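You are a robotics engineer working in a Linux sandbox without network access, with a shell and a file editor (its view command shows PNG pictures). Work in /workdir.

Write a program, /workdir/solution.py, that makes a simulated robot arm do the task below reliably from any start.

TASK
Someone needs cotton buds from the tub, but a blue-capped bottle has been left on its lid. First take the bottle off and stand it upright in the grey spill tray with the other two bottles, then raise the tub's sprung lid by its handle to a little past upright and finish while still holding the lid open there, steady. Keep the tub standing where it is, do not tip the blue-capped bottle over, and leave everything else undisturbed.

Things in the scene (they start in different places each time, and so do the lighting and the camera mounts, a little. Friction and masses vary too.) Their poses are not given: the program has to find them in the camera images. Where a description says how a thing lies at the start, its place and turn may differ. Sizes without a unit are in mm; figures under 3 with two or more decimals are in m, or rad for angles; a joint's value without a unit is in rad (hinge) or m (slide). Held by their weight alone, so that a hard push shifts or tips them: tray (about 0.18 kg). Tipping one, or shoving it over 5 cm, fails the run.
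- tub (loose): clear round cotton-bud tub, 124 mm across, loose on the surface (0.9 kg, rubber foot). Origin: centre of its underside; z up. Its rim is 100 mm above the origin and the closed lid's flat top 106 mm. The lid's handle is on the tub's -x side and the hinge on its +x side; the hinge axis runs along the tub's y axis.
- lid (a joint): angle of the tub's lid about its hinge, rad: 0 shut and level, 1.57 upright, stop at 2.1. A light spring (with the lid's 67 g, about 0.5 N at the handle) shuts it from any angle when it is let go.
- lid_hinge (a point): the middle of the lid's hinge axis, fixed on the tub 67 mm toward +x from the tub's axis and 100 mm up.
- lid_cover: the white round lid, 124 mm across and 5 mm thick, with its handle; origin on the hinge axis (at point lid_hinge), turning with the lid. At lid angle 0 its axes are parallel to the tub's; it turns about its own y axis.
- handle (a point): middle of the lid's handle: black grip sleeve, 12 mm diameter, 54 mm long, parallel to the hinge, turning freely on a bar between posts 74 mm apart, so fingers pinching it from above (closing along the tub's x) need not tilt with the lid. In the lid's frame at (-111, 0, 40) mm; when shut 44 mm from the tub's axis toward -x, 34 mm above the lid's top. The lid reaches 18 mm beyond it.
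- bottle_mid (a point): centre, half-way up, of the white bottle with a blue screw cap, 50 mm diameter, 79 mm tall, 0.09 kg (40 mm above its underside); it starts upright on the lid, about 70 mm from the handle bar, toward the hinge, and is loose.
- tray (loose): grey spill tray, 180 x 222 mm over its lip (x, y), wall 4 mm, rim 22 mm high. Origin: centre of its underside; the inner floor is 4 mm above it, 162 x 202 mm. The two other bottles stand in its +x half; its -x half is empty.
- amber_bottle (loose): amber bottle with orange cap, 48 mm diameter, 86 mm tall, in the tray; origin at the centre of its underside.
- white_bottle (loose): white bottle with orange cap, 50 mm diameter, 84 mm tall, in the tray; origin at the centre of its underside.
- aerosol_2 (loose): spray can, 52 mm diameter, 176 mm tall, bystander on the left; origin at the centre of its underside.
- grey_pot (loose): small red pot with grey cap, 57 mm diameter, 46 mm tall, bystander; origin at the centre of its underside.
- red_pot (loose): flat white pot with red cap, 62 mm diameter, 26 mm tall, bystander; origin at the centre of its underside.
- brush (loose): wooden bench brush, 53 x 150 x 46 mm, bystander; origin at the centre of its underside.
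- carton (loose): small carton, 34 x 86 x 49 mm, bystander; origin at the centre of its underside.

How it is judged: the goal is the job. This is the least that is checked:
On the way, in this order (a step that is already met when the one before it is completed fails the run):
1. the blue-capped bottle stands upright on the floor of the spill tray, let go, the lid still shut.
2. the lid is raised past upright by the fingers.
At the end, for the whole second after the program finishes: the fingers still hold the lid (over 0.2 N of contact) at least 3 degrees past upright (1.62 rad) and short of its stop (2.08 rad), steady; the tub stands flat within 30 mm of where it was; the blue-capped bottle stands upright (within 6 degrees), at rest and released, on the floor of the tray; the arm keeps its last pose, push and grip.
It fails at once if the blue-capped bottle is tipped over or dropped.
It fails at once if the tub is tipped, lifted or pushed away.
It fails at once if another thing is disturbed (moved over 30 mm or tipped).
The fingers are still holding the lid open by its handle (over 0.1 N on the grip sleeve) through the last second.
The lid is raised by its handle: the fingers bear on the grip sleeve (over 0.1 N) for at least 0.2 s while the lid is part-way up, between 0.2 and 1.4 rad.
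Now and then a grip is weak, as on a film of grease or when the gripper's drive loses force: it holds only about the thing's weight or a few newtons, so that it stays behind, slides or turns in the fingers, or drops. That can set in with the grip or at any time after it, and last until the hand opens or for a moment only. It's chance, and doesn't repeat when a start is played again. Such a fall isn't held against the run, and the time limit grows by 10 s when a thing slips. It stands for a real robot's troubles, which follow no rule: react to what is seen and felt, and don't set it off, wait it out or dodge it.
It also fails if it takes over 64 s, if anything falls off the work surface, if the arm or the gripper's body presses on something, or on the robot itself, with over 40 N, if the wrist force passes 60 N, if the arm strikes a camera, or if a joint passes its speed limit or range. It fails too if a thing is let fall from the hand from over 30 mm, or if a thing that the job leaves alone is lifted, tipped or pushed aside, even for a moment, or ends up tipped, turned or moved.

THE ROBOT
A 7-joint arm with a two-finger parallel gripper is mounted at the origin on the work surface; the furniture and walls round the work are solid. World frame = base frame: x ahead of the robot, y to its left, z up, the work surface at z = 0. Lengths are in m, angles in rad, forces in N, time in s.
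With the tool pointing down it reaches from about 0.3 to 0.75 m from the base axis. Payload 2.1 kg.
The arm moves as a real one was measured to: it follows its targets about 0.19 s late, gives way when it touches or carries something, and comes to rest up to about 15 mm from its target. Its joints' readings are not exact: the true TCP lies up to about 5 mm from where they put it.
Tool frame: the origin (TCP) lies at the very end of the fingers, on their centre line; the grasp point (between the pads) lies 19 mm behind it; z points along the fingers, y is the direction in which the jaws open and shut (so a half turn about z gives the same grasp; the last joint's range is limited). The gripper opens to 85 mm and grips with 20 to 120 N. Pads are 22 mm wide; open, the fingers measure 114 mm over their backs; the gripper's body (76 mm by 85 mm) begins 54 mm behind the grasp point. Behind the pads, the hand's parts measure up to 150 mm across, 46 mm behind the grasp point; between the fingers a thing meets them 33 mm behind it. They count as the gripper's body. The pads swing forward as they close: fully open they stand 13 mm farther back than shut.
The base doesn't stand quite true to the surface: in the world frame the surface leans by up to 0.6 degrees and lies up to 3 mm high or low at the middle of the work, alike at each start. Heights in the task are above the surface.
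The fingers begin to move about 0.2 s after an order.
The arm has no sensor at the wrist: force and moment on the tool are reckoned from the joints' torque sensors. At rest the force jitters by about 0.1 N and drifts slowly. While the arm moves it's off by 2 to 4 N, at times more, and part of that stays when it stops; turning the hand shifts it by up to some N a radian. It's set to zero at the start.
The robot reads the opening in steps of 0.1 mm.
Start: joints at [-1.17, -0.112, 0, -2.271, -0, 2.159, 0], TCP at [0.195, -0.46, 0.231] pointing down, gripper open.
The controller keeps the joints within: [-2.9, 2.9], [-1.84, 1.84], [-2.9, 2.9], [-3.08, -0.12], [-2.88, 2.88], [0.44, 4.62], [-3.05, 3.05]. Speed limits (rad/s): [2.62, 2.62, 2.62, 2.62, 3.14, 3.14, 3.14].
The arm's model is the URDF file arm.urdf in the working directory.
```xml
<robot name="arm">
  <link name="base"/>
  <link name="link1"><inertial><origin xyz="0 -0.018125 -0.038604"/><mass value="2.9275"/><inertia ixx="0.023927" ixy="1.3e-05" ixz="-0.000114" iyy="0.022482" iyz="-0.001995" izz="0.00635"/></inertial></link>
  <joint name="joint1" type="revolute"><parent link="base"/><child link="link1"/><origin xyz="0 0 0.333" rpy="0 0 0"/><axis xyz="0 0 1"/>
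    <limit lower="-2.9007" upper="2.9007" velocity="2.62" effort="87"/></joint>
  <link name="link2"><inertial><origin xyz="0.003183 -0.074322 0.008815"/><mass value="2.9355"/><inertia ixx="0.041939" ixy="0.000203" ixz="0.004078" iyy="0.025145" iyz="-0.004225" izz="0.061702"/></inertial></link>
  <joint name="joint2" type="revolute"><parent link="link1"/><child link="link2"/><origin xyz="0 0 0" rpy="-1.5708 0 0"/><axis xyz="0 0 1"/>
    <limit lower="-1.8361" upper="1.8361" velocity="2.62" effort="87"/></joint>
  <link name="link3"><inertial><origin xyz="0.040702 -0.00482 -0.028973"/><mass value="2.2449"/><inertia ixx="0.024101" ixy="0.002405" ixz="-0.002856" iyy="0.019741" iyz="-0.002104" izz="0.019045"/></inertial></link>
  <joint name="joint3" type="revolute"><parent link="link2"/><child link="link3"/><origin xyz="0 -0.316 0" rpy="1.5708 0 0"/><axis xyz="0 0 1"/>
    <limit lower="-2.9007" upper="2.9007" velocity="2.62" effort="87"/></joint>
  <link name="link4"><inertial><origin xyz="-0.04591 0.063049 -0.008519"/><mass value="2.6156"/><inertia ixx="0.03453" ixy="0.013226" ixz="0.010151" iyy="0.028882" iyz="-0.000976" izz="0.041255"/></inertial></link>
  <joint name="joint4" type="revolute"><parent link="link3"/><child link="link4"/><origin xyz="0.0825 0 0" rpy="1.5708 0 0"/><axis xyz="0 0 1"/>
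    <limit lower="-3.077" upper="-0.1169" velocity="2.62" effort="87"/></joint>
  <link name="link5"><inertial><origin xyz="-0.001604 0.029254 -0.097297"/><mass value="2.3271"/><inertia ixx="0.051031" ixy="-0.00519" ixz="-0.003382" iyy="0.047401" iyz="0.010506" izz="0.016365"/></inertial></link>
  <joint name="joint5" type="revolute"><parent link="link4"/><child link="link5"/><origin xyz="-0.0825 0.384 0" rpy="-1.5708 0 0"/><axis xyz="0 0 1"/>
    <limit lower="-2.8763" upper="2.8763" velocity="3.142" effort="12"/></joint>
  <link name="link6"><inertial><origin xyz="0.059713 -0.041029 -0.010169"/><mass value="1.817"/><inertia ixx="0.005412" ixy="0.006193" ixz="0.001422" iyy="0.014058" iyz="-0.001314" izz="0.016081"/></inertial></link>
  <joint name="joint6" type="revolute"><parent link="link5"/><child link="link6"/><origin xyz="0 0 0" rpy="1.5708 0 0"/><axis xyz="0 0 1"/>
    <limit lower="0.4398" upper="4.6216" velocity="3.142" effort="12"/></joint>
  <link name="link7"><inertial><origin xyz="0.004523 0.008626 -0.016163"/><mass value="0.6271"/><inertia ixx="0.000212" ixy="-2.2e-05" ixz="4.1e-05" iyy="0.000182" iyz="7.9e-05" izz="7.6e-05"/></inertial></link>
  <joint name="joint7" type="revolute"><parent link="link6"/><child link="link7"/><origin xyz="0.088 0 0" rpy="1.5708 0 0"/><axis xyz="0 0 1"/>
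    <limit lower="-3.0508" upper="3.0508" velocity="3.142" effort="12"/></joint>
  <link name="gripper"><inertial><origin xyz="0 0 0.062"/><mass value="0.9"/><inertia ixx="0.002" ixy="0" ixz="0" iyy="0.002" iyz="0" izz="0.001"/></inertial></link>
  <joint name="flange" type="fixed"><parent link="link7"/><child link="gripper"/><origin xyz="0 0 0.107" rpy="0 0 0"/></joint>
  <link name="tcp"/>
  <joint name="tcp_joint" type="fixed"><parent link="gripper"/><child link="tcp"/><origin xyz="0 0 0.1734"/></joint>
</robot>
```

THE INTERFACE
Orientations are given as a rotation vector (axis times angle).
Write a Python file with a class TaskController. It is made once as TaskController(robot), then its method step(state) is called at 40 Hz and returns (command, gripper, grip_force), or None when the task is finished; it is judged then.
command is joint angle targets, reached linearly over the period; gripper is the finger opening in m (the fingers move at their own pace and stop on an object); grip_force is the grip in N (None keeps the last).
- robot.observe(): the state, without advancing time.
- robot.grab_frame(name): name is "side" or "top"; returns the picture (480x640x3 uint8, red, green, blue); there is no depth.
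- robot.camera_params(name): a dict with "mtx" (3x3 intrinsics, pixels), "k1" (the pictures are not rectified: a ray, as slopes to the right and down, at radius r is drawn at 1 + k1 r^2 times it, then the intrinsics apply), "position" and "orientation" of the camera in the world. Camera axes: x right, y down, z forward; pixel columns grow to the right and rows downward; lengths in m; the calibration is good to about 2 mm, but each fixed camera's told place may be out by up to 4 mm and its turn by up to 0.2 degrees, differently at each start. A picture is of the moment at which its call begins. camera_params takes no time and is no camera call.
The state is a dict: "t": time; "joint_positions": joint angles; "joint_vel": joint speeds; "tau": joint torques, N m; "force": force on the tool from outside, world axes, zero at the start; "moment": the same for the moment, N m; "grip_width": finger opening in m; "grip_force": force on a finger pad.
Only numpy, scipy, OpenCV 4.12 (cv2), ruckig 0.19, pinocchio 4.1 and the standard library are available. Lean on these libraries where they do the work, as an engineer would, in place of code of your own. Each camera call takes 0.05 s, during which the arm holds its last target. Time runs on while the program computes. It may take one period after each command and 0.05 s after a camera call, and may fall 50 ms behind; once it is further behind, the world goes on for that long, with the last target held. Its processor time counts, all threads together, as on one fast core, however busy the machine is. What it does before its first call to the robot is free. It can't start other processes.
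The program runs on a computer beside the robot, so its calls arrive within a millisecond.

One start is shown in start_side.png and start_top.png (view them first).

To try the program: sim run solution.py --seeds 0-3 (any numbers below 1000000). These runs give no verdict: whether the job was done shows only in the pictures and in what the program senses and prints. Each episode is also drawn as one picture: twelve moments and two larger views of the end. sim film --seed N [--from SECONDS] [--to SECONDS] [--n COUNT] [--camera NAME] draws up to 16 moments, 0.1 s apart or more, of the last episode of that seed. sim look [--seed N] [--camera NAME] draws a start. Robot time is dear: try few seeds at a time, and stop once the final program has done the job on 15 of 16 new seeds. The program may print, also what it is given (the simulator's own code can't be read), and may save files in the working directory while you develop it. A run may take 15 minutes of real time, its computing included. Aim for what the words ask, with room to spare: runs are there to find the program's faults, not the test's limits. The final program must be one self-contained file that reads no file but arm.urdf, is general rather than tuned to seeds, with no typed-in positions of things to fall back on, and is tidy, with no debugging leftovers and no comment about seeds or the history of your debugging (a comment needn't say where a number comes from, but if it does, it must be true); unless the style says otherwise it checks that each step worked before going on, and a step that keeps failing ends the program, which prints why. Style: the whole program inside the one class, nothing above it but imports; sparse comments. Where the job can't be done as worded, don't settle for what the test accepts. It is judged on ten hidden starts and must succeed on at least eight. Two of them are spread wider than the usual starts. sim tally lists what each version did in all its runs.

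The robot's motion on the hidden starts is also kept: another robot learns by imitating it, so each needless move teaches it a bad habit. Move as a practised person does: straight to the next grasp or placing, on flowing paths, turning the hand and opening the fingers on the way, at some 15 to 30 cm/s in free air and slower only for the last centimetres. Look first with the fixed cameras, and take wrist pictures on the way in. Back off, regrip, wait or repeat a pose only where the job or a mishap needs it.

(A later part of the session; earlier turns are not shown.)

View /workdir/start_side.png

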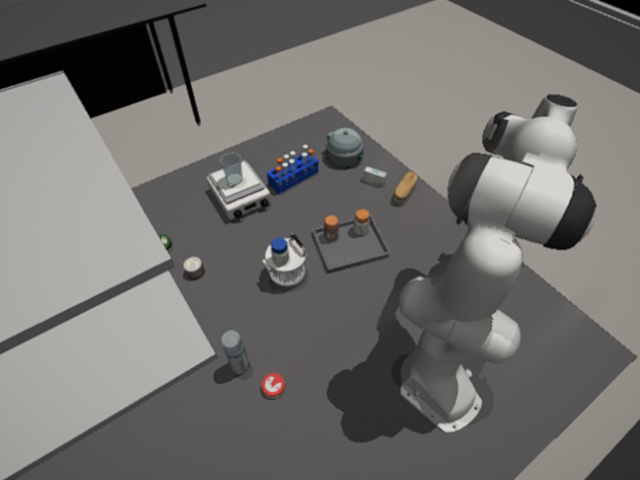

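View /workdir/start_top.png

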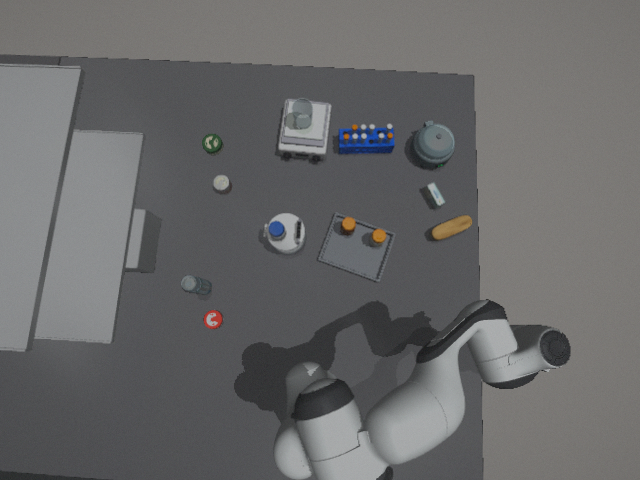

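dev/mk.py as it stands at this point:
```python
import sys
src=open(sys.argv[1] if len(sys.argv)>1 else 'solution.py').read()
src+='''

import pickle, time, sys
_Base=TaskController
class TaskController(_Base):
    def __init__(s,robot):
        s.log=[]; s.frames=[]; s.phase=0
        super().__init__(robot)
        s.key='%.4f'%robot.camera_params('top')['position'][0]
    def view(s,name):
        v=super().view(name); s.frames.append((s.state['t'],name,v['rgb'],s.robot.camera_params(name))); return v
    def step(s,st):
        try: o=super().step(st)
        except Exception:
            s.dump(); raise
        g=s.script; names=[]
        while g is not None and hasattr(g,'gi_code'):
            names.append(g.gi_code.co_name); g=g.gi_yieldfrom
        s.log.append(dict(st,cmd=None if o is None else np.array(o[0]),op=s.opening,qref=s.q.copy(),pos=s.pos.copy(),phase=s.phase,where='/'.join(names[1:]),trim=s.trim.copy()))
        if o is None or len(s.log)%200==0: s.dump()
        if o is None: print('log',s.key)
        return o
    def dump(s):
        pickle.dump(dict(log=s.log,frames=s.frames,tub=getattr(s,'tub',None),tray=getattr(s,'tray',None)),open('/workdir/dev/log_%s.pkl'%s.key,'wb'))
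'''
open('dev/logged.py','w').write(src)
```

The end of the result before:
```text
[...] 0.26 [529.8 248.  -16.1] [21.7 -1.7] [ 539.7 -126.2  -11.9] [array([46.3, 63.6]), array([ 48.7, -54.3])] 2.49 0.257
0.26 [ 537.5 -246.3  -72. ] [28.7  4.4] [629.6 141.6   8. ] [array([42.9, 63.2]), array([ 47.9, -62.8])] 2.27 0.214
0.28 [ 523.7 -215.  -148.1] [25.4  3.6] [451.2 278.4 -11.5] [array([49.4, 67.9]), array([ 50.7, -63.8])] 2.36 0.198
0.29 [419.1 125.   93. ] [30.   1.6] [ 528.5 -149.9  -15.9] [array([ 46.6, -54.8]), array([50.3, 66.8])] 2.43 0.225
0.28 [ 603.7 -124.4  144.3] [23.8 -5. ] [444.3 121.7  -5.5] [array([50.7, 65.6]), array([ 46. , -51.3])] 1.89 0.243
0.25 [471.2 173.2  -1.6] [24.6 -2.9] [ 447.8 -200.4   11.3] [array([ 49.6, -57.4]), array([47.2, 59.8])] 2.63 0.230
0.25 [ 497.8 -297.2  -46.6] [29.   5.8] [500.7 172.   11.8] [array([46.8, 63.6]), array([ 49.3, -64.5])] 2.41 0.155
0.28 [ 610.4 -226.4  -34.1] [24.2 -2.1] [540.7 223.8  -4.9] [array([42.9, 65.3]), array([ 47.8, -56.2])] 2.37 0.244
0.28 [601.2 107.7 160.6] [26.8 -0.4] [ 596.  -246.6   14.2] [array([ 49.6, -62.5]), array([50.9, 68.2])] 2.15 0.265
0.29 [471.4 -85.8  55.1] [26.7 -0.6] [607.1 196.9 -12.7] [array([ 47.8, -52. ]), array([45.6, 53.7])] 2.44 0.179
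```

```bash
cd /workdir; python3 dev/mk.py; time sim run dev/logged.py --seeds 2
cat > dev/tr.py <<'E'
import sys,pickle,numpy as np,pinocchio as pin
np.set_printoptions(precision=1,suppress=True,linewidth=200,floatmode='fixed',sign=' ')
m=pin.buildModelFromUrdf('arm.urdf');D=m.createData();F=m.getFrameId('tcp')
def fk(q):
    pin.framesForwardKinematics(m,D,np.array(q));return D.oMf[F].translation.copy()
if __name__=='__main__':
  d=pickle.load(open('dev/log_%s.pkl'%sys.argv[1],'rb'));L=d['log']
  a,b,k=[float(x) for x in sys.argv[2:5]]
  for i,l in enumerate(L):
    if i%int(k) or not a<=l['t']<=b or l['cmd'] is None: continue
    p=fk(l['joint_positions']);r=L[max(i-8,0)]
    print('%5.2f'%l['t'],l['phase'] or l['where'][-22:],'p',p*1e3,'err',(p-fk(r['qref']))*1e3,'trim',(fk(l['cmd'])-fk(l['qref']))*1e3,'F',l['force'],'w %.1f g %.1f'%(l['grip_width']*1e3,l['grip_force']), *( [(l['joint_positions']-r['qref'])*1e3] if len(sys.argv)>5 else []))
E
```

```text
seed 2: ran (19.45 s)
  peaks (forces smoothed over 0.04 s; joint_speed as a share of its limit): {'wrist_N': 5.55, 'joint_speed': 0.34}
  printed:
    [ 0.54584783 -0.1293525 ] [ 0.51958266 -0.12311347 -0.26277284] [ 0.57087913  0.1563189  -0.27331925] (np.float32(2.41388), np.float32(0.2312283))
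    log 0.2219
seed 2 drawn, picture: /workdir/pics/film_13_2.png
1 run

real	1m35.912s
user	0m0.083s
sys	0m0.024s
```

```bash
cd /workdir; python3 dev/tr.py 0.2219 0 20 4
```

View /workdir/pics/film_13_2.png

```text
 0.00 1 p [ 195.0 -460.2  231.2] err [-0.0 -0.0  0.0] trim [ 0.0  0.0  0.0] F [ 0.0  0.0  0.0] w 85.4 g 0.0
 0.20 1 p [ 195.0 -460.2  231.2] err [-0.0 -0.0  0.0] trim [ 0.0  0.0 -0.0] F [-0.1 -0.2 -0.3] w 85.4 g 0.0
 0.30 1 p [ 195.0 -460.2  231.2] err [-0.0 -0.0  0.0] trim [ 0.0  0.0 -0.0] F [ 0.1 -0.2 -0.1] w 85.4 g 0.0
 0.40 1 p [ 195.0 -460.0  231.0] err [-0.4 -0.3  0.1] trim [ 0.0  0.0 -0.0] F [ 0.0 -0.3  0.3] w 85.0 g 0.0
 0.50 1 p [ 196.1 -458.9  230.3] err [-1.5 -1.1 -0.1] trim [ 0.2  0.2 -0.0] F [-0.7 -0.6  0.6] w 85.0 g 0.0
 0.60 1 p [ 199.9 -455.9  229.0] err [-2.3 -2.4 -1.0] trim [ 0.6  0.6  0.1] F [-0.3 -0.9 -0.0] w 85.0 g 0.0
 0.70 1 p [ 207.8 -450.3  227.2] err [-2.1 -4.1 -2.8] trim [ 0.9  1.3  0.5] F [-0.1  0.0 -0.8] w 85.0 g 0.0
 0.80 1 p [ 219.9 -441.0  225.7] err [-1.3 -5.4 -4.3] trim [ 1.0  2.4  1.1] F [-1.0 -1.5 -0.9] w 85.0 g 0.0
 0.90 1 p [ 235.6 -427.6  225.1] err [-0.2 -6.0 -4.9] trim [ 0.8  3.6  1.9] F [-1.7 -1.3 -1.0] w 85.0 g 0.0
 1.00 1 p [ 254.5 -410.3  225.8] err [ 0.5 -5.7 -4.2] trim [ 0.2  4.7  2.6] F [-0.8 -1.4 -0.3] w 85.0 g 0.0
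 1.10 1 p [ 276.3 -389.0  227.2] err [ 1.0 -4.4 -2.8] trim [-0.6  5.6  3.2] F [-1.4 -1.6 -0.5] w 85.0 g 0.0
 1.20 1 p [ 299.9 -364.6  228.9] err [ 0.9 -2.5 -1.1] trim [-1.4  6.1  3.6] F [-0.5  0.3  0.1] w 85.0 g 0.0
 1.30 1 p [ 324.6 -338.1  230.5] err [-0.1 -0.2  0.5] trim [-2.0  6.1  3.7] F [-0.8 -0.7  0.1] w 85.0 g 0.0
 1.40 1 p [ 349.9 -310.6  231.7] err [-1.8  1.9  1.7] trim [-2.2  5.7  3.7] F [ 0.2  0.0  0.1] w 85.0 g 0.0
 1.50 1 p [ 374.4 -282.5  232.1] err [-4.9  3.9  2.1] trim [-1.8  5.1  3.6] F [ 0.1 -0.8 -0.4] w 85.0 g 0.0
 1.60 1 p [ 397.3 -254.6  232.9] err [-9.2  6.1  2.9] trim [-0.4  4.2  3.3] F [-0.2  0.5  0.0] w 85.0 g 0.0
 1.70 1 p [ 420.4 -228.6  234.3] err [-12.4   7.4   4.3] trim [ 1.8  3.1  2.5] F [-1.7  0.5 -0.3] w 85.0 g 0.0
 1.80 1 p [ 444.2 -205.0  235.6] err [-13.1   7.8   5.6] trim [ 4.4  1.9  1.1] F [-0.7 -0.5  0.2] w 85.0 g 0.0
 1.90 1 p [ 468.2 -184.0  235.6] err [-11.3   7.9   5.6] trim [ 6.8  0.7 -0.5] F [-0.3  1.5  0.6] w 85.0 g 0.0
 2.00 1 p [ 490.9 -165.8  234.1] err [-7.9  7.9  4.1] trim [ 8.6 -0.7 -2.0] F [ 0.2  1.6  0.2] w 85.0 g 0.0
 2.10 1 p [ 511.0 -151.3  231.3] err [-3.8  7.3  1.3] trim [ 9.6 -2.2 -2.9] F [-0.7  0.6 -0.4] w 85.0 g 0.0
 2.20 1 p [ 527.6 -141.0  228.0] err [ 0.3  5.8 -2.0] trim [ 9.8 -3.5 -2.9] F [-0.9  0.4  0.6] w 85.0 g 0.0
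 2.30 1 p [ 540.2 -134.5  224.9] err [ 4.0  3.8 -5.1] trim [ 9.2 -4.4 -2.2] F [-0.7  1.2  0.7] w 85.0 g 0.0
 2.40 1 p [ 548.1 -131.0  222.4] err [ 6.1  2.0 -7.1] trim [ 8.2 -5.0 -1.0] F [ 1.1  0.7  1.0] w 85.0 g 0.0
 2.50 1 p [ 552.0 -129.7  219.3] err [ 7.1  0.6 -6.4] trim [ 6.9 -5.3  0.2] F [ 0.4  0.7 -1.0] w 85.0 g 0.0
 2.60 1 p [ 551.6 -129.6  213.8] err [ 5.8 -0.2 -3.4] trim [ 5.7 -5.3  1.0] F [ 0.3  0.9  0.7] w 85.0 g 0.0
 2.70 1 p [ 549.7 -130.2  205.8] err [ 3.9 -0.9  1.4] trim [ 4.9 -5.2  0.9] F [ 0.6  0.1  2.5] w 85.0 g 0.0
 2.80 1 p [ 548.9 -131.1  194.1] err [ 3.1 -1.7  5.3] trim [ 4.3 -4.9  0.1] F [ 0.8  1.0  1.5] w 85.0 g 0.0
 2.90 1 p [ 548.6 -131.5  178.9] err [ 2.7 -2.2  5.8] trim [ 3.6 -4.4 -1.1] F [ 0.1  1.5 -0.6] w 85.0 g 0.0
 3.00 1 p [ 548.0 -131.4  162.7] err [ 2.1 -2.0  3.3] trim [ 3.1 -4.0 -1.9] F [ 0.4  0.2  0.3] w 85.0 g 0.0
 3.10 1 p [ 547.2 -130.8  149.3] err [ 1.3 -1.5 -0.5] trim [ 2.7 -3.6 -2.1] F [ 0.6  0.1 -0.5] w 85.0 g 0.0
 3.20 2 p [ 546.6 -130.2  141.2] err [ 0.8 -0.9 -3.9] trim [ 2.5 -3.3 -1.5] F [ 0.5  0.4  0.1] w 85.0 g 0.0
 3.30 2 p [ 546.6 -129.9  138.6] err [ 0.8 -0.5 -5.4] trim [ 2.4 -3.2 -0.5] F [ 0.6  0.2  1.0] w 85.0 g 0.0
 3.40 2 p [ 547.7 -130.0  138.7] err [ 1.9 -0.6 -5.3] trim [ 2.1 -3.1  0.6] F [ 1.6  0.4  0.9] w 85.0 g 0.0
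 3.50 2 p [ 548.7 -130.2  139.1] err [ 2.8 -0.8 -4.9] trim [ 1.6 -2.9  1.6] F [ 1.2 -0.2  1.0] w 85.0 g 0.0
 3.60 2 p [ 549.2 -130.4  139.5] err [ 3.3 -1.0 -4.5] trim [ 0.9 -2.7  2.5] F [ 1.3 -0.1  1.3] w 85.0 g 0.0
 3.70 2 p [ 549.4 -130.5  140.2] err [ 3.6 -1.2 -3.8] trim [ 0.2 -2.5  3.3] F [ 1.1 -0.0  1.0] w 85.0 g 0.0
 3.80 2 p [ 549.2 -130.5  141.2] err [ 3.4 -1.2 -2.8] trim [-0.5 -2.2  3.9] F [ 0.8  0.2  1.3] w 79.5 g 0.0
 3.90 2 p [ 548.7 -130.4  142.2] err [ 2.9 -1.1 -1.8] trim [-1.1 -2.0  4.3] F [ 0.8  0.3  1.2] w 65.9 g 0.0
 4.00 2 p [ 548.0 -130.6  143.2] err [ 2.2 -1.2 -0.8] trim [-1.6 -1.8  4.6] F [ 1.0  0.2  1.3] w 51.1 g 0.2
 4.10 2 p [ 547.4 -130.5  144.3] err [ 1.5 -1.2  0.3] trim [-2.0 -1.5  4.6] F [ 1.9  0.0  0.1] w 47.6 g 41.2
 4.20 2 p [ 546.3 -130.1  143.8] err [ 0.4 -0.7 -0.2] trim [-2.1 -1.3  4.5] F [ 1.0 -0.0  1.6] w 47.6 g 41.4
 4.30 2 p [ 546.2 -130.0  143.9] err [ 0.4 -0.7 -0.1] trim [-2.2 -1.2  4.6] F [ 1.5 -0.2  1.5] w 47.6 g 41.4
 4.40 2 p [ 546.0 -129.9  143.9] err [ 0.2 -0.6 -0.1] trim [-2.3 -1.1  4.6] F [ 2.1  0.2  1.5] w 47.6 g 41.3
 4.50 2 p [ 545.9 -129.9  143.9] err [ 0.1 -0.5 -0.1] trim [-2.3 -1.0  4.6] F [ 2.1  0.5  1.8] w 47.6 g 41.3
 4.60 3 p [ 545.9 -129.9  143.9] err [ 0.1 -0.5 -0.1] trim [-2.3 -0.9  4.6] F [ 2.1  0.4  1.9] w 47.6 g 41.3
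 4.70 3 p [ 545.9 -129.8  143.9] err [ 0.0 -0.5 -0.1] trim [-2.3 -0.8  4.6] F [ 2.1  0.3  1.9] w 47.6 g 41.3
 4.80 3 p [ 545.9 -129.9  144.1] err [ 0.1 -0.5 -0.2] trim [-2.4 -0.7  4.5] F [ 2.1  0.5  0.9] w 47.6 g 41.2
 4.90 3 p [ 546.3 -129.9  145.3] err [ 0.5 -0.6 -2.1] trim [-2.5 -0.5  4.6] F [ 2.0  0.4 -0.2] w 47.6 g 41.2
 5.00 3 p [ 547.7 -130.2  149.4] err [ 1.8 -0.8 -5.4] trim [-2.8 -0.3  5.3] F [ 1.0  1.6 -2.2] w 47.6 g 41.2
 5.10 3 p [ 548.2 -130.3  157.5] err [ 2.3 -0.9 -8.5] trim [-3.5 -0.0  6.6] F [ 0.8  0.4 -3.1] w 47.6 g 41.2
 5.20 3 p [ 547.1 -130.0  169.8] err [ 1.3 -0.6 -9.5] trim [-4.1  0.2  8.4] F [-0.5  0.6 -1.9] w 47.6 g 41.3
 5.30 3 p [ 546.1 -129.0  185.0] err [ 0.2 -0.5 -7.1] trim [-4.4  0.3 10.0] F [-0.3  1.2 -1.6] w 47.6 g 41.3
 5.40 3 p [ 545.0 -125.9  199.5] err [-0.7 -1.6 -2.6] trim [-4.5  0.4 10.9] F [-0.3  0.3 -0.1] w 47.6 g 41.2
 5.50 3 p [ 544.0 -118.8  210.0] err [-1.4 -3.7  1.9] trim [-4.3  0.8 10.7] F [-0.5 -0.7 -0.4] w 47.6 g 41.2
 5.60 3 p [ 544.0 -105.5  215.2] err [-1.0 -5.5  5.3] trim [-4.2  1.5  9.9] F [-0.0 -1.0 -1.1] w 47.6 g 41.2
 5.70 3 p [545.6 -85.0 216.4] err [ 1.2 -5.8  6.4] trim [-4.5  2.4  8.6] F [ 0.6 -1.3  0.6] w 47.6 g 41.2
 5.80 3 p [547.1 -57.7 214.6] err [ 3.4 -4.3  4.6] trim [-5.3  3.0  7.5] F [-0.3 -0.7 -0.4] w 47.6 g 41.2
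 5.90 3 p [546.8 -25.3 211.8] err [ 4.0 -1.7  1.8] trim [-6.3  3.1  6.9] F [-1.2  1.6 -1.1] w 47.6 g 41.2
 6.00 3 p [ 545.0    9.4  209.6] err [ 3.2  1.0 -0.4] trim [-7.2  2.6  6.8] F [ 0.6  0.7 -1.3] w 47.6 g 41.3
 6.10 3 p [ 542.3   44.0  208.7] err [ 1.5  3.0 -1.3] trim [-7.7  1.7  7.1] F [ 0.5  1.2 -2.0] w 47.6 g 41.3
 6.20 3 p [ 538.8   76.2  208.7] err [-1.2  3.9 -1.3] trim [-7.6  0.6  7.5] F [ 1.5  0.4 -1.0] w 47.6 g 41.3
 6.30 3 p [ 534.1  104.1  208.7] err [-5.0  3.5 -1.3] trim [-6.9 -0.3  7.9] F [ 1.6 -1.0 -1.7] w 47.6 g 41.3
 6.40 3 p [ 529.7  127.1  209.3] err [-8.7  2.5 -0.7] trim [-5.3 -0.9  8.2] F [-0.0  1.4 -1.0] w 47.6 g 41.3
 6.50 3 p [ 526.7  145.0  211.0] err [-11.1   1.8   1.1] trim [-3.1 -1.2  8.1] F [-1.5  0.3 -2.0] w 47.6 g 41.3
 6.60 3 p [ 525.0  156.9  211.7] err [-12.5   1.0   4.0] trim [-0.5 -1.4  7.6] F [-1.1  1.2 -0.7] w 47.6 g 41.3
 6.70 3 p [ 524.0  162.5  208.2] err [-13.2  -0.4   7.4] trim [ 2.3 -1.5  6.2] F [ 0.2  0.7 -0.4] w 47.6 g 41.3
 6.80 3 p [ 526.2  163.9  198.9] err [-11.0  -1.6  10.6] trim [ 4.8 -1.3  4.1] F [ 0.7  0.6 -0.1] w 47.6 g 41.3
 6.90 3 p [ 531.1  163.5  182.8] err [-6.1 -2.2 12.1] trim [ 6.4 -1.0  1.5] F [-0.4  1.1 -0.2] w 47.6 g 41.3
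 7.00 3 p [ 535.6  162.8  160.1] err [-1.6 -2.9 10.5] trim [ 6.8 -0.7 -0.9] F [-0.1 -0.4  0.9] w 47.6 g 41.3
 7.10 3 p [ 538.0  162.7  133.4] err [ 0.8 -3.1  6.4] trim [ 6.6 -0.2 -2.6] F [-0.6  0.3 -0.5] w 47.6 g 41.3
 7.20 3 p [ 538.5  163.2  106.6] err [ 1.4 -2.6  1.2] trim [ 6.2  0.2 -3.2] F [-2.1  1.5 -1.2] w 47.6 g 41.3
 7.30 3 p [ 538.1  164.0   83.4] err [ 0.9 -1.8 -3.5] trim [ 5.9  0.6 -2.8] F [ 0.2  0.3 -1.7] w 47.6 g 41.3
 7.40 3 p [ 537.5  164.9   66.5] err [ 0.4 -0.9 -6.8] trim [ 5.8  0.8 -1.7] F [ 0.3  2.2 -1.6] w 47.6 g 41.3
 7.50 4 p [ 537.6  165.6   57.0] err [ 0.4 -0.1 -8.3] trim [ 5.7  0.9 -0.5] F [-0.8  1.3 -2.3] w 47.6 g 41.3
 7.60 4 p [ 538.2  166.2   54.3] err [ 1.1  0.4 -8.0] trim [ 5.7  0.9 -0.5] F [-0.8  0.6 -1.3] w 47.6 g 41.3
 7.70 4 p [ 539.2  166.5   54.6] err [ 2.0  0.7 -6.7] trim [ 5.7  0.9 -0.5] F [-0.7  0.3 -1.7] w 47.6 g 41.3
 7.80 4 p [ 539.7  166.5   54.7] err [ 2.5  0.8 -3.6] trim [ 5.7  0.8 -0.5] F [-0.7  0.7 -1.9] w 47.6 g 41.3
 7.90 4 p [ 539.7  166.4   54.2] err [ 2.5  0.6 -1.1] trim [ 5.7  0.8 -0.5] F [-0.9  0.4 -1.8] w 47.6 g 41.3
 8.00 4 p [ 539.4  166.2   52.5] err [ 2.2  0.5  0.3] trim [ 5.7  0.8 -0.5] F [ 0.0 -0.0 -1.0] w 47.6 g 41.3
 8.10 4 p [ 539.0  166.1   49.8] err [ 1.8  0.3  0.6] trim [ 5.7  0.8 -0.5] F [ 0.0  0.7  0.1] w 47.6 g 41.3
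 8.20 4 p [ 538.8  166.0   46.6] err [ 1.6  0.3  0.3] trim [ 5.7  0.7 -0.5] F [ 0.1  1.1 -0.6] w 47.6 g 41.3
 8.30 4 p [ 538.7  166.0   43.2] err [ 1.5  0.2 -0.1] trim [ 5.7  0.7 -0.5] F [-0.4  1.4 -0.9] w 47.6 g 41.3
 8.40 4 p [ 538.5  166.0   39.9] err [ 1.4  0.2 -0.4] trim [ 5.7  0.7 -0.5] F [ 0.2  1.0 -0.6] w 47.6 g 41.3
 8.50 4 p [ 539.4  165.7   39.3] err [ 2.3 -0.0  2.0] trim [ 5.7  0.7 -0.5] F [ 0.4  0.3  2.8] w 47.6 g 41.3
 8.60 4 p [ 539.4  165.8   39.3] err [ 2.3 -0.0  4.3] trim [ 5.7  0.7 -0.5] F [ 0.4  0.0  2.7] w 47.6 g 41.3
 8.70 4 p [ 539.4  165.8   39.3] err [ 2.3 -0.0  4.3] trim [ 5.7  0.7 -0.5] F [ 0.4 -0.0  2.7] w 47.6 g 41.3
 8.80 5 p [ 539.4  165.8   39.3] err [ 2.3 -0.0  4.3] trim [ 5.7  0.7 -0.5] F [ 0.3  0.0  2.6] w 47.6 g 41.3
 8.90 5 p [ 539.4  165.8   39.3] err [ 2.3 -0.0  4.3] trim [ 5.7  0.7 -0.5] F [ 0.5  0.1  2.5] w 47.6 g 41.3
 9.00 5 p [ 539.4  165.8   39.3] err [ 2.3 -0.0  4.3] trim [ 5.7  0.7 -0.5] F [ 0.5  0.1  2.6] w 47.6 g 41.3
 9.10 5 p [ 539.4  165.9   38.4] err [ 2.2  0.1  3.4] trim [ 5.7  0.7 -0.5] F [ 1.0  1.1  0.4] w 60.6 g 0.0
 9.20 5 p [ 539.2  166.0   37.0] err [ 2.0  0.2  2.0] trim [ 5.7  0.7 -0.5] F [ 0.3  0.0 -0.1] w 74.8 g 0.0
 9.30 5 p [ 539.0  166.0   36.0] err [ 1.9  0.2  1.0] trim [ 5.7  0.7 -0.5] F [ 0.6 -0.2 -0.3] w 84.9 g 0.0
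 9.40 5 p [ 539.0  166.0   35.7] err [ 1.8  0.3  0.7] trim [ 5.7  0.7 -0.5] F [ 0.5  0.1 -0.0] w 85.0 g 0.0
 9.50 6 p [ 539.0  166.0   35.7] err [ 1.8  0.3  0.7] trim [ 5.6  0.7 -0.5] F [ 0.6  0.1  0.0] w 85.0 g 0.0
 9.60 6 p [ 539.0  166.0   35.7] err [ 1.8  0.3  0.7] trim [ 5.2  0.6 -0.7] F [ 0.4 -0.1  0.1] w 85.0 g 0.0
 9.70 6 p [ 539.0  166.0   35.7] err [ 1.9  0.3  0.7] trim [ 4.9  0.6 -0.8] F [ 0.3  0.0  0.2] w 85.0 g 0.0
 9.80 6 p [ 539.0  166.0   35.7] err [ 1.9  0.3 -0.7] trim [ 4.5  0.7 -0.8] F [ 0.4 -0.1  0.2] w 85.0 g 0.0
 9.90 6 p [ 539.5  166.2   36.5] err [ 2.3  0.4 -5.3] trim [ 4.1  0.7 -0.2] F [ 0.1 -0.4 -1.8] w 85.0 g 0.0
10.00 6 p [ 542.1  167.0   42.0] err [  4.9   1.2 -10.9] trim [ 3.3  0.6  1.4] F [-0.1 -0.0 -1.7] w 85.0 g 0.0
10.10 6 p [ 544.3  167.7   54.5] err [  7.1   1.9 -14.9] trim [ 1.6  0.3  4.0] F [ 0.9  0.3 -3.2] w 85.0 g 0.0
10.20 6 p [ 545.1  167.9   74.6] err [  7.9   2.1 -15.5] trim [-0.5 -0.2  6.9] F [ 0.5  1.0 -1.9] w 85.0 g 0.0
10.30 6 p [ 545.0  167.9  101.1] err [  7.8   2.1 -12.0] trim [-2.8 -0.7  9.4] F [ 1.1  0.9 -1.3] w 85.0 g 0.0
10.40 6 p [ 543.6  167.2  130.1] err [ 6.5  1.8 -5.9] trim [-4.8 -1.1 10.8] F [-0.1  1.2 -0.1] w 85.0 g 0.0
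10.50 6 p [ 540.6  164.1  157.1] err [ 4.1  1.6  0.5] trim [-6.2 -1.3 11.0] F [-0.5  1.3 -0.8] w 82.6 g 0.0
10.60 6 p [ 536.9  157.7  178.4] err [ 1.9  1.8  5.6] trim [-6.9 -1.4 10.0] F [-0.1  0.8  0.1] w 69.4 g 0.0
10.70 6 p [ 534.2  147.6  192.7] err [ 1.6  2.8  9.1] trim [-7.3 -1.5  8.2] F [ 1.7  2.6  0.8] w 54.9 g 0.0
10.80 6 p [ 531.4  132.2  198.4] err [ 2.2  3.4  9.6] trim [-7.8 -1.7  6.0] F [ 0.6  1.8  1.8] w 45.1 g 0.0
10.90 6 p [ 527.3  111.1  197.1] err [ 2.5  2.7  7.1] trim [-8.5 -1.8  4.2] F [ 2.0  0.9  0.8] w 45.0 g 0.0
11.00 6 p [ 520.9   85.2  192.7] err [ 1.4  1.0  2.7] trim [-9.1 -1.5  3.1] F [ 0.7  0.4 -0.5] w 45.0 g 0.0
11.10 6 p [ 513.4   56.6  188.8] err [-0.2 -0.6 -1.2] trim [-9.3 -0.9  2.8] F [ 0.9  0.8 -0.0] w 45.0 g 0.0
11.20 6 p [ 505.5   27.3  186.9] err [-2.0 -1.6 -3.1] trim [-9.1 -0.2  3.1] F [ 0.1  0.4 -0.5] w 45.0 g 0.0
11.30 6 p [498.2  -1.3 187.0] err [-3.2 -1.9 -3.0] trim [-8.5  0.6  3.6] F [ 1.1 -0.5 -0.2] w 45.0 g 0.0
11.40 6 p [491.4 -28.1 188.1] err [-4.1 -1.5 -1.9] trim [-7.7  1.2  4.0] F [-0.3  0.1 -0.1] w 45.0 g 0.0
11.50 6 p [485.2 -52.1 189.4] err [-5.0 -0.9 -0.6] trim [-6.7  1.5  4.2] F [ 0.3 -1.9 -0.4] w 45.0 g 0.0
11.60 6 p [479.9 -72.7 190.4] err [-5.8 -0.5  0.4] trim [-5.6  1.7  4.2] F [-0.6 -0.4 -0.3] w 45.0 g 0.0
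11.70 6 p [475.8 -89.4 191.0] err [-6.3 -0.6  1.0] trim [-4.4  1.7  4.1] F [-0.6 -2.9  0.3] w 45.0 g 0.0
11.80 6 p [ 473.2 -101.4  191.0] err [-6.2 -0.7  1.0] trim [-3.1  1.8  4.0] F [ 0.3 -1.0  1.5] w 45.0 g 0.0
11.90 6 p [ 472.2 -108.2  190.3] err [-5.7 -0.4  1.0] trim [-1.9  1.9  4.0] F [-0.3 -1.6  0.5] w 45.0 g 0.0
12.00 6 p [ 471.7 -110.6  188.3] err [-5.6  0.4  3.1] trim [-0.8  1.9  3.7] F [ 0.2 -1.8  1.2] w 45.0 g 0.0
12.10 6 p [ 471.6 -110.2  183.3] err [-5.5  1.5  6.4] trim [ 0.3  1.8  2.8] F [-0.6 -1.6  0.4] w 45.0 g 0.0
12.20 6 p [ 471.8 -109.0  173.8] err [-5.3  2.7  8.7] trim [ 1.3  1.5  1.3] F [-0.6 -1.7  0.5] w 45.0 g 0.0
12.30 6 p [ 472.2 -108.3  160.7] err [-4.9  3.4  8.6] trim [ 2.2  1.0 -0.4] F [ 0.0 -1.0  0.9] w 45.0 g 0.0
12.40 6 p [ 472.6 -108.3  146.5] err [-4.5  3.4  6.1] trim [ 3.1  0.4 -1.9] F [-0.7 -1.4  0.4] w 45.0 g 0.0
12.50 6 p [ 473.3 -108.8  134.0] err [-3.8  2.9  2.1] trim [ 3.8 -0.2 -2.6] F [ 0.4 -2.1 -0.9] w 45.0 g 0.0
12.60 7 p [ 473.7 -109.4  125.3] err [-3.4  2.3 -2.4] trim [ 4.6 -0.7 -2.5] F [-1.1 -2.2 -1.4] w 45.0 g 0.0
12.70 7 p [ 473.7 -109.8  121.3] err [-3.4  1.9 -5.7] trim [ 5.2 -1.2 -1.6] F [-1.4 -2.8  0.6] w 45.0 g 0.0
12.80 7 p [ 474.0 -110.0  120.9] err [-3.1  1.7 -6.1] trim [ 5.9 -1.5 -0.3] F [-1.3 -2.2  0.4] w 45.0 g 0.0
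12.90 7 p [ 475.1 -110.4  121.8] err [-2.0  1.3 -5.2] trim [ 6.4 -1.8  0.8] F [-1.6 -2.2  0.3] w 45.0 g 0.0
13.00 7 p [ 476.5 -110.9  122.9] err [-0.6  0.8 -4.1] trim [ 6.4 -1.9  1.0] F [-1.2 -2.1 -0.0] w 45.0 g 0.0
13.10 7 p [ 477.6 -111.4  123.8] err [ 0.5  0.3 -3.2] trim [ 6.4 -1.9  1.0] F [-0.9 -2.0 -0.2] w 45.0 g 0.0
13.20 7 p [ 478.0 -111.6  124.2] err [ 0.9  0.1 -2.8] trim [ 6.4 -1.9  1.0] F [-1.6 -2.0 -0.4] w 39.1 g 0.0
13.30 7 p [ 478.1 -111.7  124.2] err [ 1.0  0.0 -2.8] trim [ 6.4 -1.9  1.0] F [-1.7 -2.0 -0.2] w 24.2 g 0.0
13.40 7 p [ 478.0 -111.6  124.1] err [ 0.9  0.1 -2.9] trim [ 6.4 -1.9  1.0] F [-4.3 -1.2  0.7] w 11.1 g 21.8
13.50 7 p [ 477.8 -111.2  123.9] err [ 0.7  0.5 -3.1] trim [ 6.4 -1.9  1.0] F [-5.4 -1.8  1.0] w 11.1 g 21.7
13.60 7 p [ 477.7 -111.2  123.9] err [ 0.6  0.5 -3.1] trim [ 6.4 -1.9  1.0] F [-5.5 -1.8  1.0] w 11.1 g 21.7
13.70 7 p [ 477.7 -111.3  123.9] err [ 0.7  0.4 -3.1] trim [ 6.4 -1.9  1.0] F [-5.2 -1.6  0.8] w 11.1 g 21.7
13.80 7 p [ 477.7 -111.2  123.9] err [ 0.6  0.4 -3.1] trim [ 6.4 -1.9  1.0] F [-5.2 -1.6  0.7] w 11.1 g 21.7
13.90 7 p [ 477.7 -111.3  123.9] err [ 0.6  0.4 -3.1] trim [ 6.4 -1.9  1.0] F [-5.0 -1.5  0.7] w 11.1 g 21.7
14.00 7 p [ 477.7 -111.2  123.9] err [ 0.6  0.4 -3.1] trim [ 6.4 -1.9  1.0] F [-5.0 -1.6  0.7] w 11.1 g 21.7
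14.10 7 p [ 477.7 -111.2  123.9] err [ 0.6  0.4 -3.1] trim [ 6.4 -1.9  1.0] F [-5.0 -1.6  0.8] w 11.1 g 21.7
14.20 8 p [ 477.7 -111.3  123.9] err [ 0.6  0.4 -3.1] trim [ 6.4 -1.9  1.0] F [-5.0 -1.6  0.6] w 11.1 g 21.7
14.30 8 p [ 477.7 -111.2  123.9] err [ 0.7  0.4 -3.1] trim [ 6.4 -1.9  1.0] F [-4.9 -1.5  0.7] w 11.1 g 21.7
14.40 8 p [ 477.7 -111.2  123.9] err [ 0.6  0.4 -3.1] trim [ 6.4 -1.9  1.0] F [-5.0 -1.5  0.6] w 11.1 g 21.7
14.50 8 p [ 477.7 -111.3  123.9] err [ 0.6  0.4 -3.3] trim [ 6.5 -1.9  1.0] F [-5.1 -1.6  0.6] w 11.1 g 21.7
14.60 8 p [ 477.7 -111.3  123.9] err [ 0.3  0.5 -4.1] trim [ 6.5 -1.9  1.0] F [-4.9 -1.5  0.6] w 11.1 g 21.7
14.70 8 p [ 477.8 -111.3  123.9] err [-0.3  0.7 -5.7] trim [ 6.5 -1.9  1.0] F [-5.0 -1.5  0.5] w 11.1 g 21.7
14.80 8 p [ 478.0 -111.3  124.7] err [-1.0  0.9 -7.7] trim [ 6.5 -1.9  0.9] F [-5.5 -1.2 -0.7] w 11.1 g 21.7
14.90 8 p [ 478.9 -111.6  127.2] err [-1.6  1.0 -8.9] trim [ 6.5 -1.9  0.8] F [-5.0 -0.8 -0.4] w 11.1 g 21.7
15.00 8 p [ 480.7 -112.1  131.7] err [-2.1  1.1 -9.4] trim [ 6.6 -1.9  0.8] F [-5.4  0.6  0.1] w 11.1 g 21.7
15.10 8 p [ 483.5 -112.8  138.0] err [-2.4  1.2 -9.0] trim [ 6.6 -1.9  0.7] F [-6.0  0.9  0.1] w 11.1 g 21.7
15.20 8 p [ 487.4 -113.9  146.2] err [-2.6  1.2 -7.7] trim [ 6.7 -1.9  0.6] F [-4.3 -0.7 -0.8] w 11.1 g 21.6
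15.30 8 p [ 494.1 -115.7  156.6] err [-1.3  0.8 -5.0] trim [ 6.7 -1.8  0.5] F [-0.0 -0.4 -2.5] w 11.1 g 21.5
15.40 8 p [ 502.5 -118.0  166.8] err [ 0.5  0.3 -2.6] trim [ 6.8 -1.8  0.3] F [ 2.0 -1.8 -1.5] w 11.1 g 21.4
15.50 8 p [ 510.8 -120.3  175.0] err [ 0.9  0.2 -2.2] trim [ 6.8 -1.8  0.2] F [-0.2 -0.1 -2.3] w 11.1 g 21.4
15.60 8 p [ 518.9 -122.6  181.6] err [-0.2  0.4 -3.0] trim [ 6.8 -1.8  0.0] F [-0.8 -0.3 -2.5] w 11.1 g 21.4
15.70 8 p [ 528.0 -125.1  187.7] err [-1.6  0.7 -3.6] trim [ 6.9 -1.8 -0.1] F [-0.5 -2.1 -2.5] w 11.1 g 21.4
15.80 8 p [ 538.1 -127.9  193.0] err [-2.8  0.9 -3.8] trim [ 6.9 -1.8 -0.3] F [-1.6  0.1 -3.2] w 11.1 g 21.4
15.90 8 p [ 549.0 -131.0  197.3] err [-3.8  1.1 -3.6] trim [ 6.9 -1.9 -0.4] F [-1.5  0.6 -1.4] w 11.1 g 21.4
16.00 8 p [ 560.3 -134.1  200.4] err [-4.6  1.2 -3.3] trim [ 6.8 -2.0 -0.5] F [-1.9 -1.3  0.2] w 11.1 g 21.4
16.10 8 p [ 571.8 -137.4  202.2] err [-5.1  1.2 -2.8] trim [ 6.8 -2.1 -0.7] F [-1.7  0.1 -0.8] w 11.1 g 21.5
16.20 8 p [ 583.1 -140.5  202.7] err [-5.3  1.1 -2.3] trim [ 6.8 -2.2 -0.8] F [-0.2 -0.8 -0.4] w 11.1 g 21.5
16.30 8 p [ 594.0 -143.6  202.1] err [-5.0  0.9 -1.8] trim [ 6.8 -2.3 -0.9] F [-0.8 -0.5 -0.4] w 11.1 g 21.5
16.40 8 p [ 604.2 -146.4  200.4] err [-4.5  0.7 -1.5] trim [ 6.7 -2.4 -1.0] F [-0.8 -0.7 -0.6] w 11.1 g 21.6
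16.50 8 p [ 613.3 -149.0  198.0] err [-3.6  0.3 -1.5] trim [ 6.7 -2.5 -1.0] F [ 0.4 -0.2  0.5] w 11.1 g 21.6
16.60 8 p [ 621.3 -151.2  195.2] err [-2.7  0.0 -1.6] trim [ 6.7 -2.6 -1.1] F [-2.2  0.3  0.9] w 11.1 g 21.6
16.70 8 p [ 628.1 -153.1  192.2] err [-1.6 -0.4 -2.0] trim [ 6.6 -2.7 -1.1] F [-0.6 -0.9  0.5] w 11.1 g 21.6
16.80 8 p [ 633.5 -154.6  189.4] err [-0.6 -0.7 -2.5] trim [ 6.6 -2.7 -1.2] F [-1.2 -1.1 -0.3] w 11.1 g 21.6
16.90 8 p [ 637.6 -155.8  187.0] err [ 0.4 -1.0 -3.1] trim [ 6.6 -2.8 -1.2] F [-1.5 -1.4  0.8] w 11.1 g 21.6
17.00 8 p [ 640.6 -156.6  185.1] err [ 1.2 -1.3 -3.7] trim [ 6.6 -2.8 -1.2] F [-0.9 -1.1 -0.9] w 11.1 g 21.6
17.10 8 p [ 642.5 -157.1  183.8] err [ 2.0 -1.5 -4.3] trim [ 6.6 -2.8 -1.2] F [-1.2 -0.5 -0.8] w 11.1 g 21.5
17.20 9 p [ 643.6 -157.4  183.1] err [ 2.5 -1.6 -4.6] trim [ 6.6 -2.8 -1.2] F [-1.7 -0.5 -1.2] w 11.1 g 21.5
17.30 9 p [ 644.0 -157.5  182.8] err [ 2.8 -1.7 -4.9] trim [ 6.6 -2.8 -1.2] F [-1.8 -0.5 -1.4] w 11.1 g 21.5
17.40 9 p [ 644.0 -157.6  182.8] err [ 2.8 -1.7 -4.9] trim [ 6.6 -2.8 -1.2] F [-2.1 -0.4 -1.5] w 11.1 g 21.5
17.50 9 p [ 644.0 -157.5  182.8] err [ 2.7 -1.7 -4.8] trim [ 6.6 -2.8 -1.2] F [-1.7 -0.5 -1.8] w 11.1 g 21.5
17.60 9 p [ 643.9 -157.5  182.9] err [ 2.7 -1.7 -4.8] trim [ 6.6 -2.8 -1.2] F [-1.8 -0.5 -1.7] w 11.1 g 21.5
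17.70 9 p [ 643.9 -157.5  182.9] err [ 2.7 -1.7 -4.8] trim [ 6.6 -2.8 -1.2] F [-1.8 -0.5 -1.9] w 11.1 g 21.5
17.80 9 p [ 643.9 -157.5  182.9] err [ 2.7 -1.7 -4.8] trim [ 6.6 -2.8 -1.2] F [-1.7 -0.5 -1.7] w 11.1 g 21.5
17.90 9 p [ 643.9 -157.5  182.9] err [ 2.7 -1.7 -4.8] trim [ 6.6 -2.8 -1.2] F [-1.9 -0.4 -1.7] w 11.1 g 21.5
18.00 9 p [ 643.9 -157.5  182.9] err [ 2.7 -1.7 -4.8] trim [ 6.6 -2.8 -1.2] F [-1.7 -0.5 -1.7] w 11.1 g 21.5
18.10 9 p [ 643.9 -157.5  182.9] err [ 2.7 -1.7 -4.8] trim [ 6.6 -2.8 -1.2] F [-1.8 -0.4 -1.7] w 11.1 g 21.5
```

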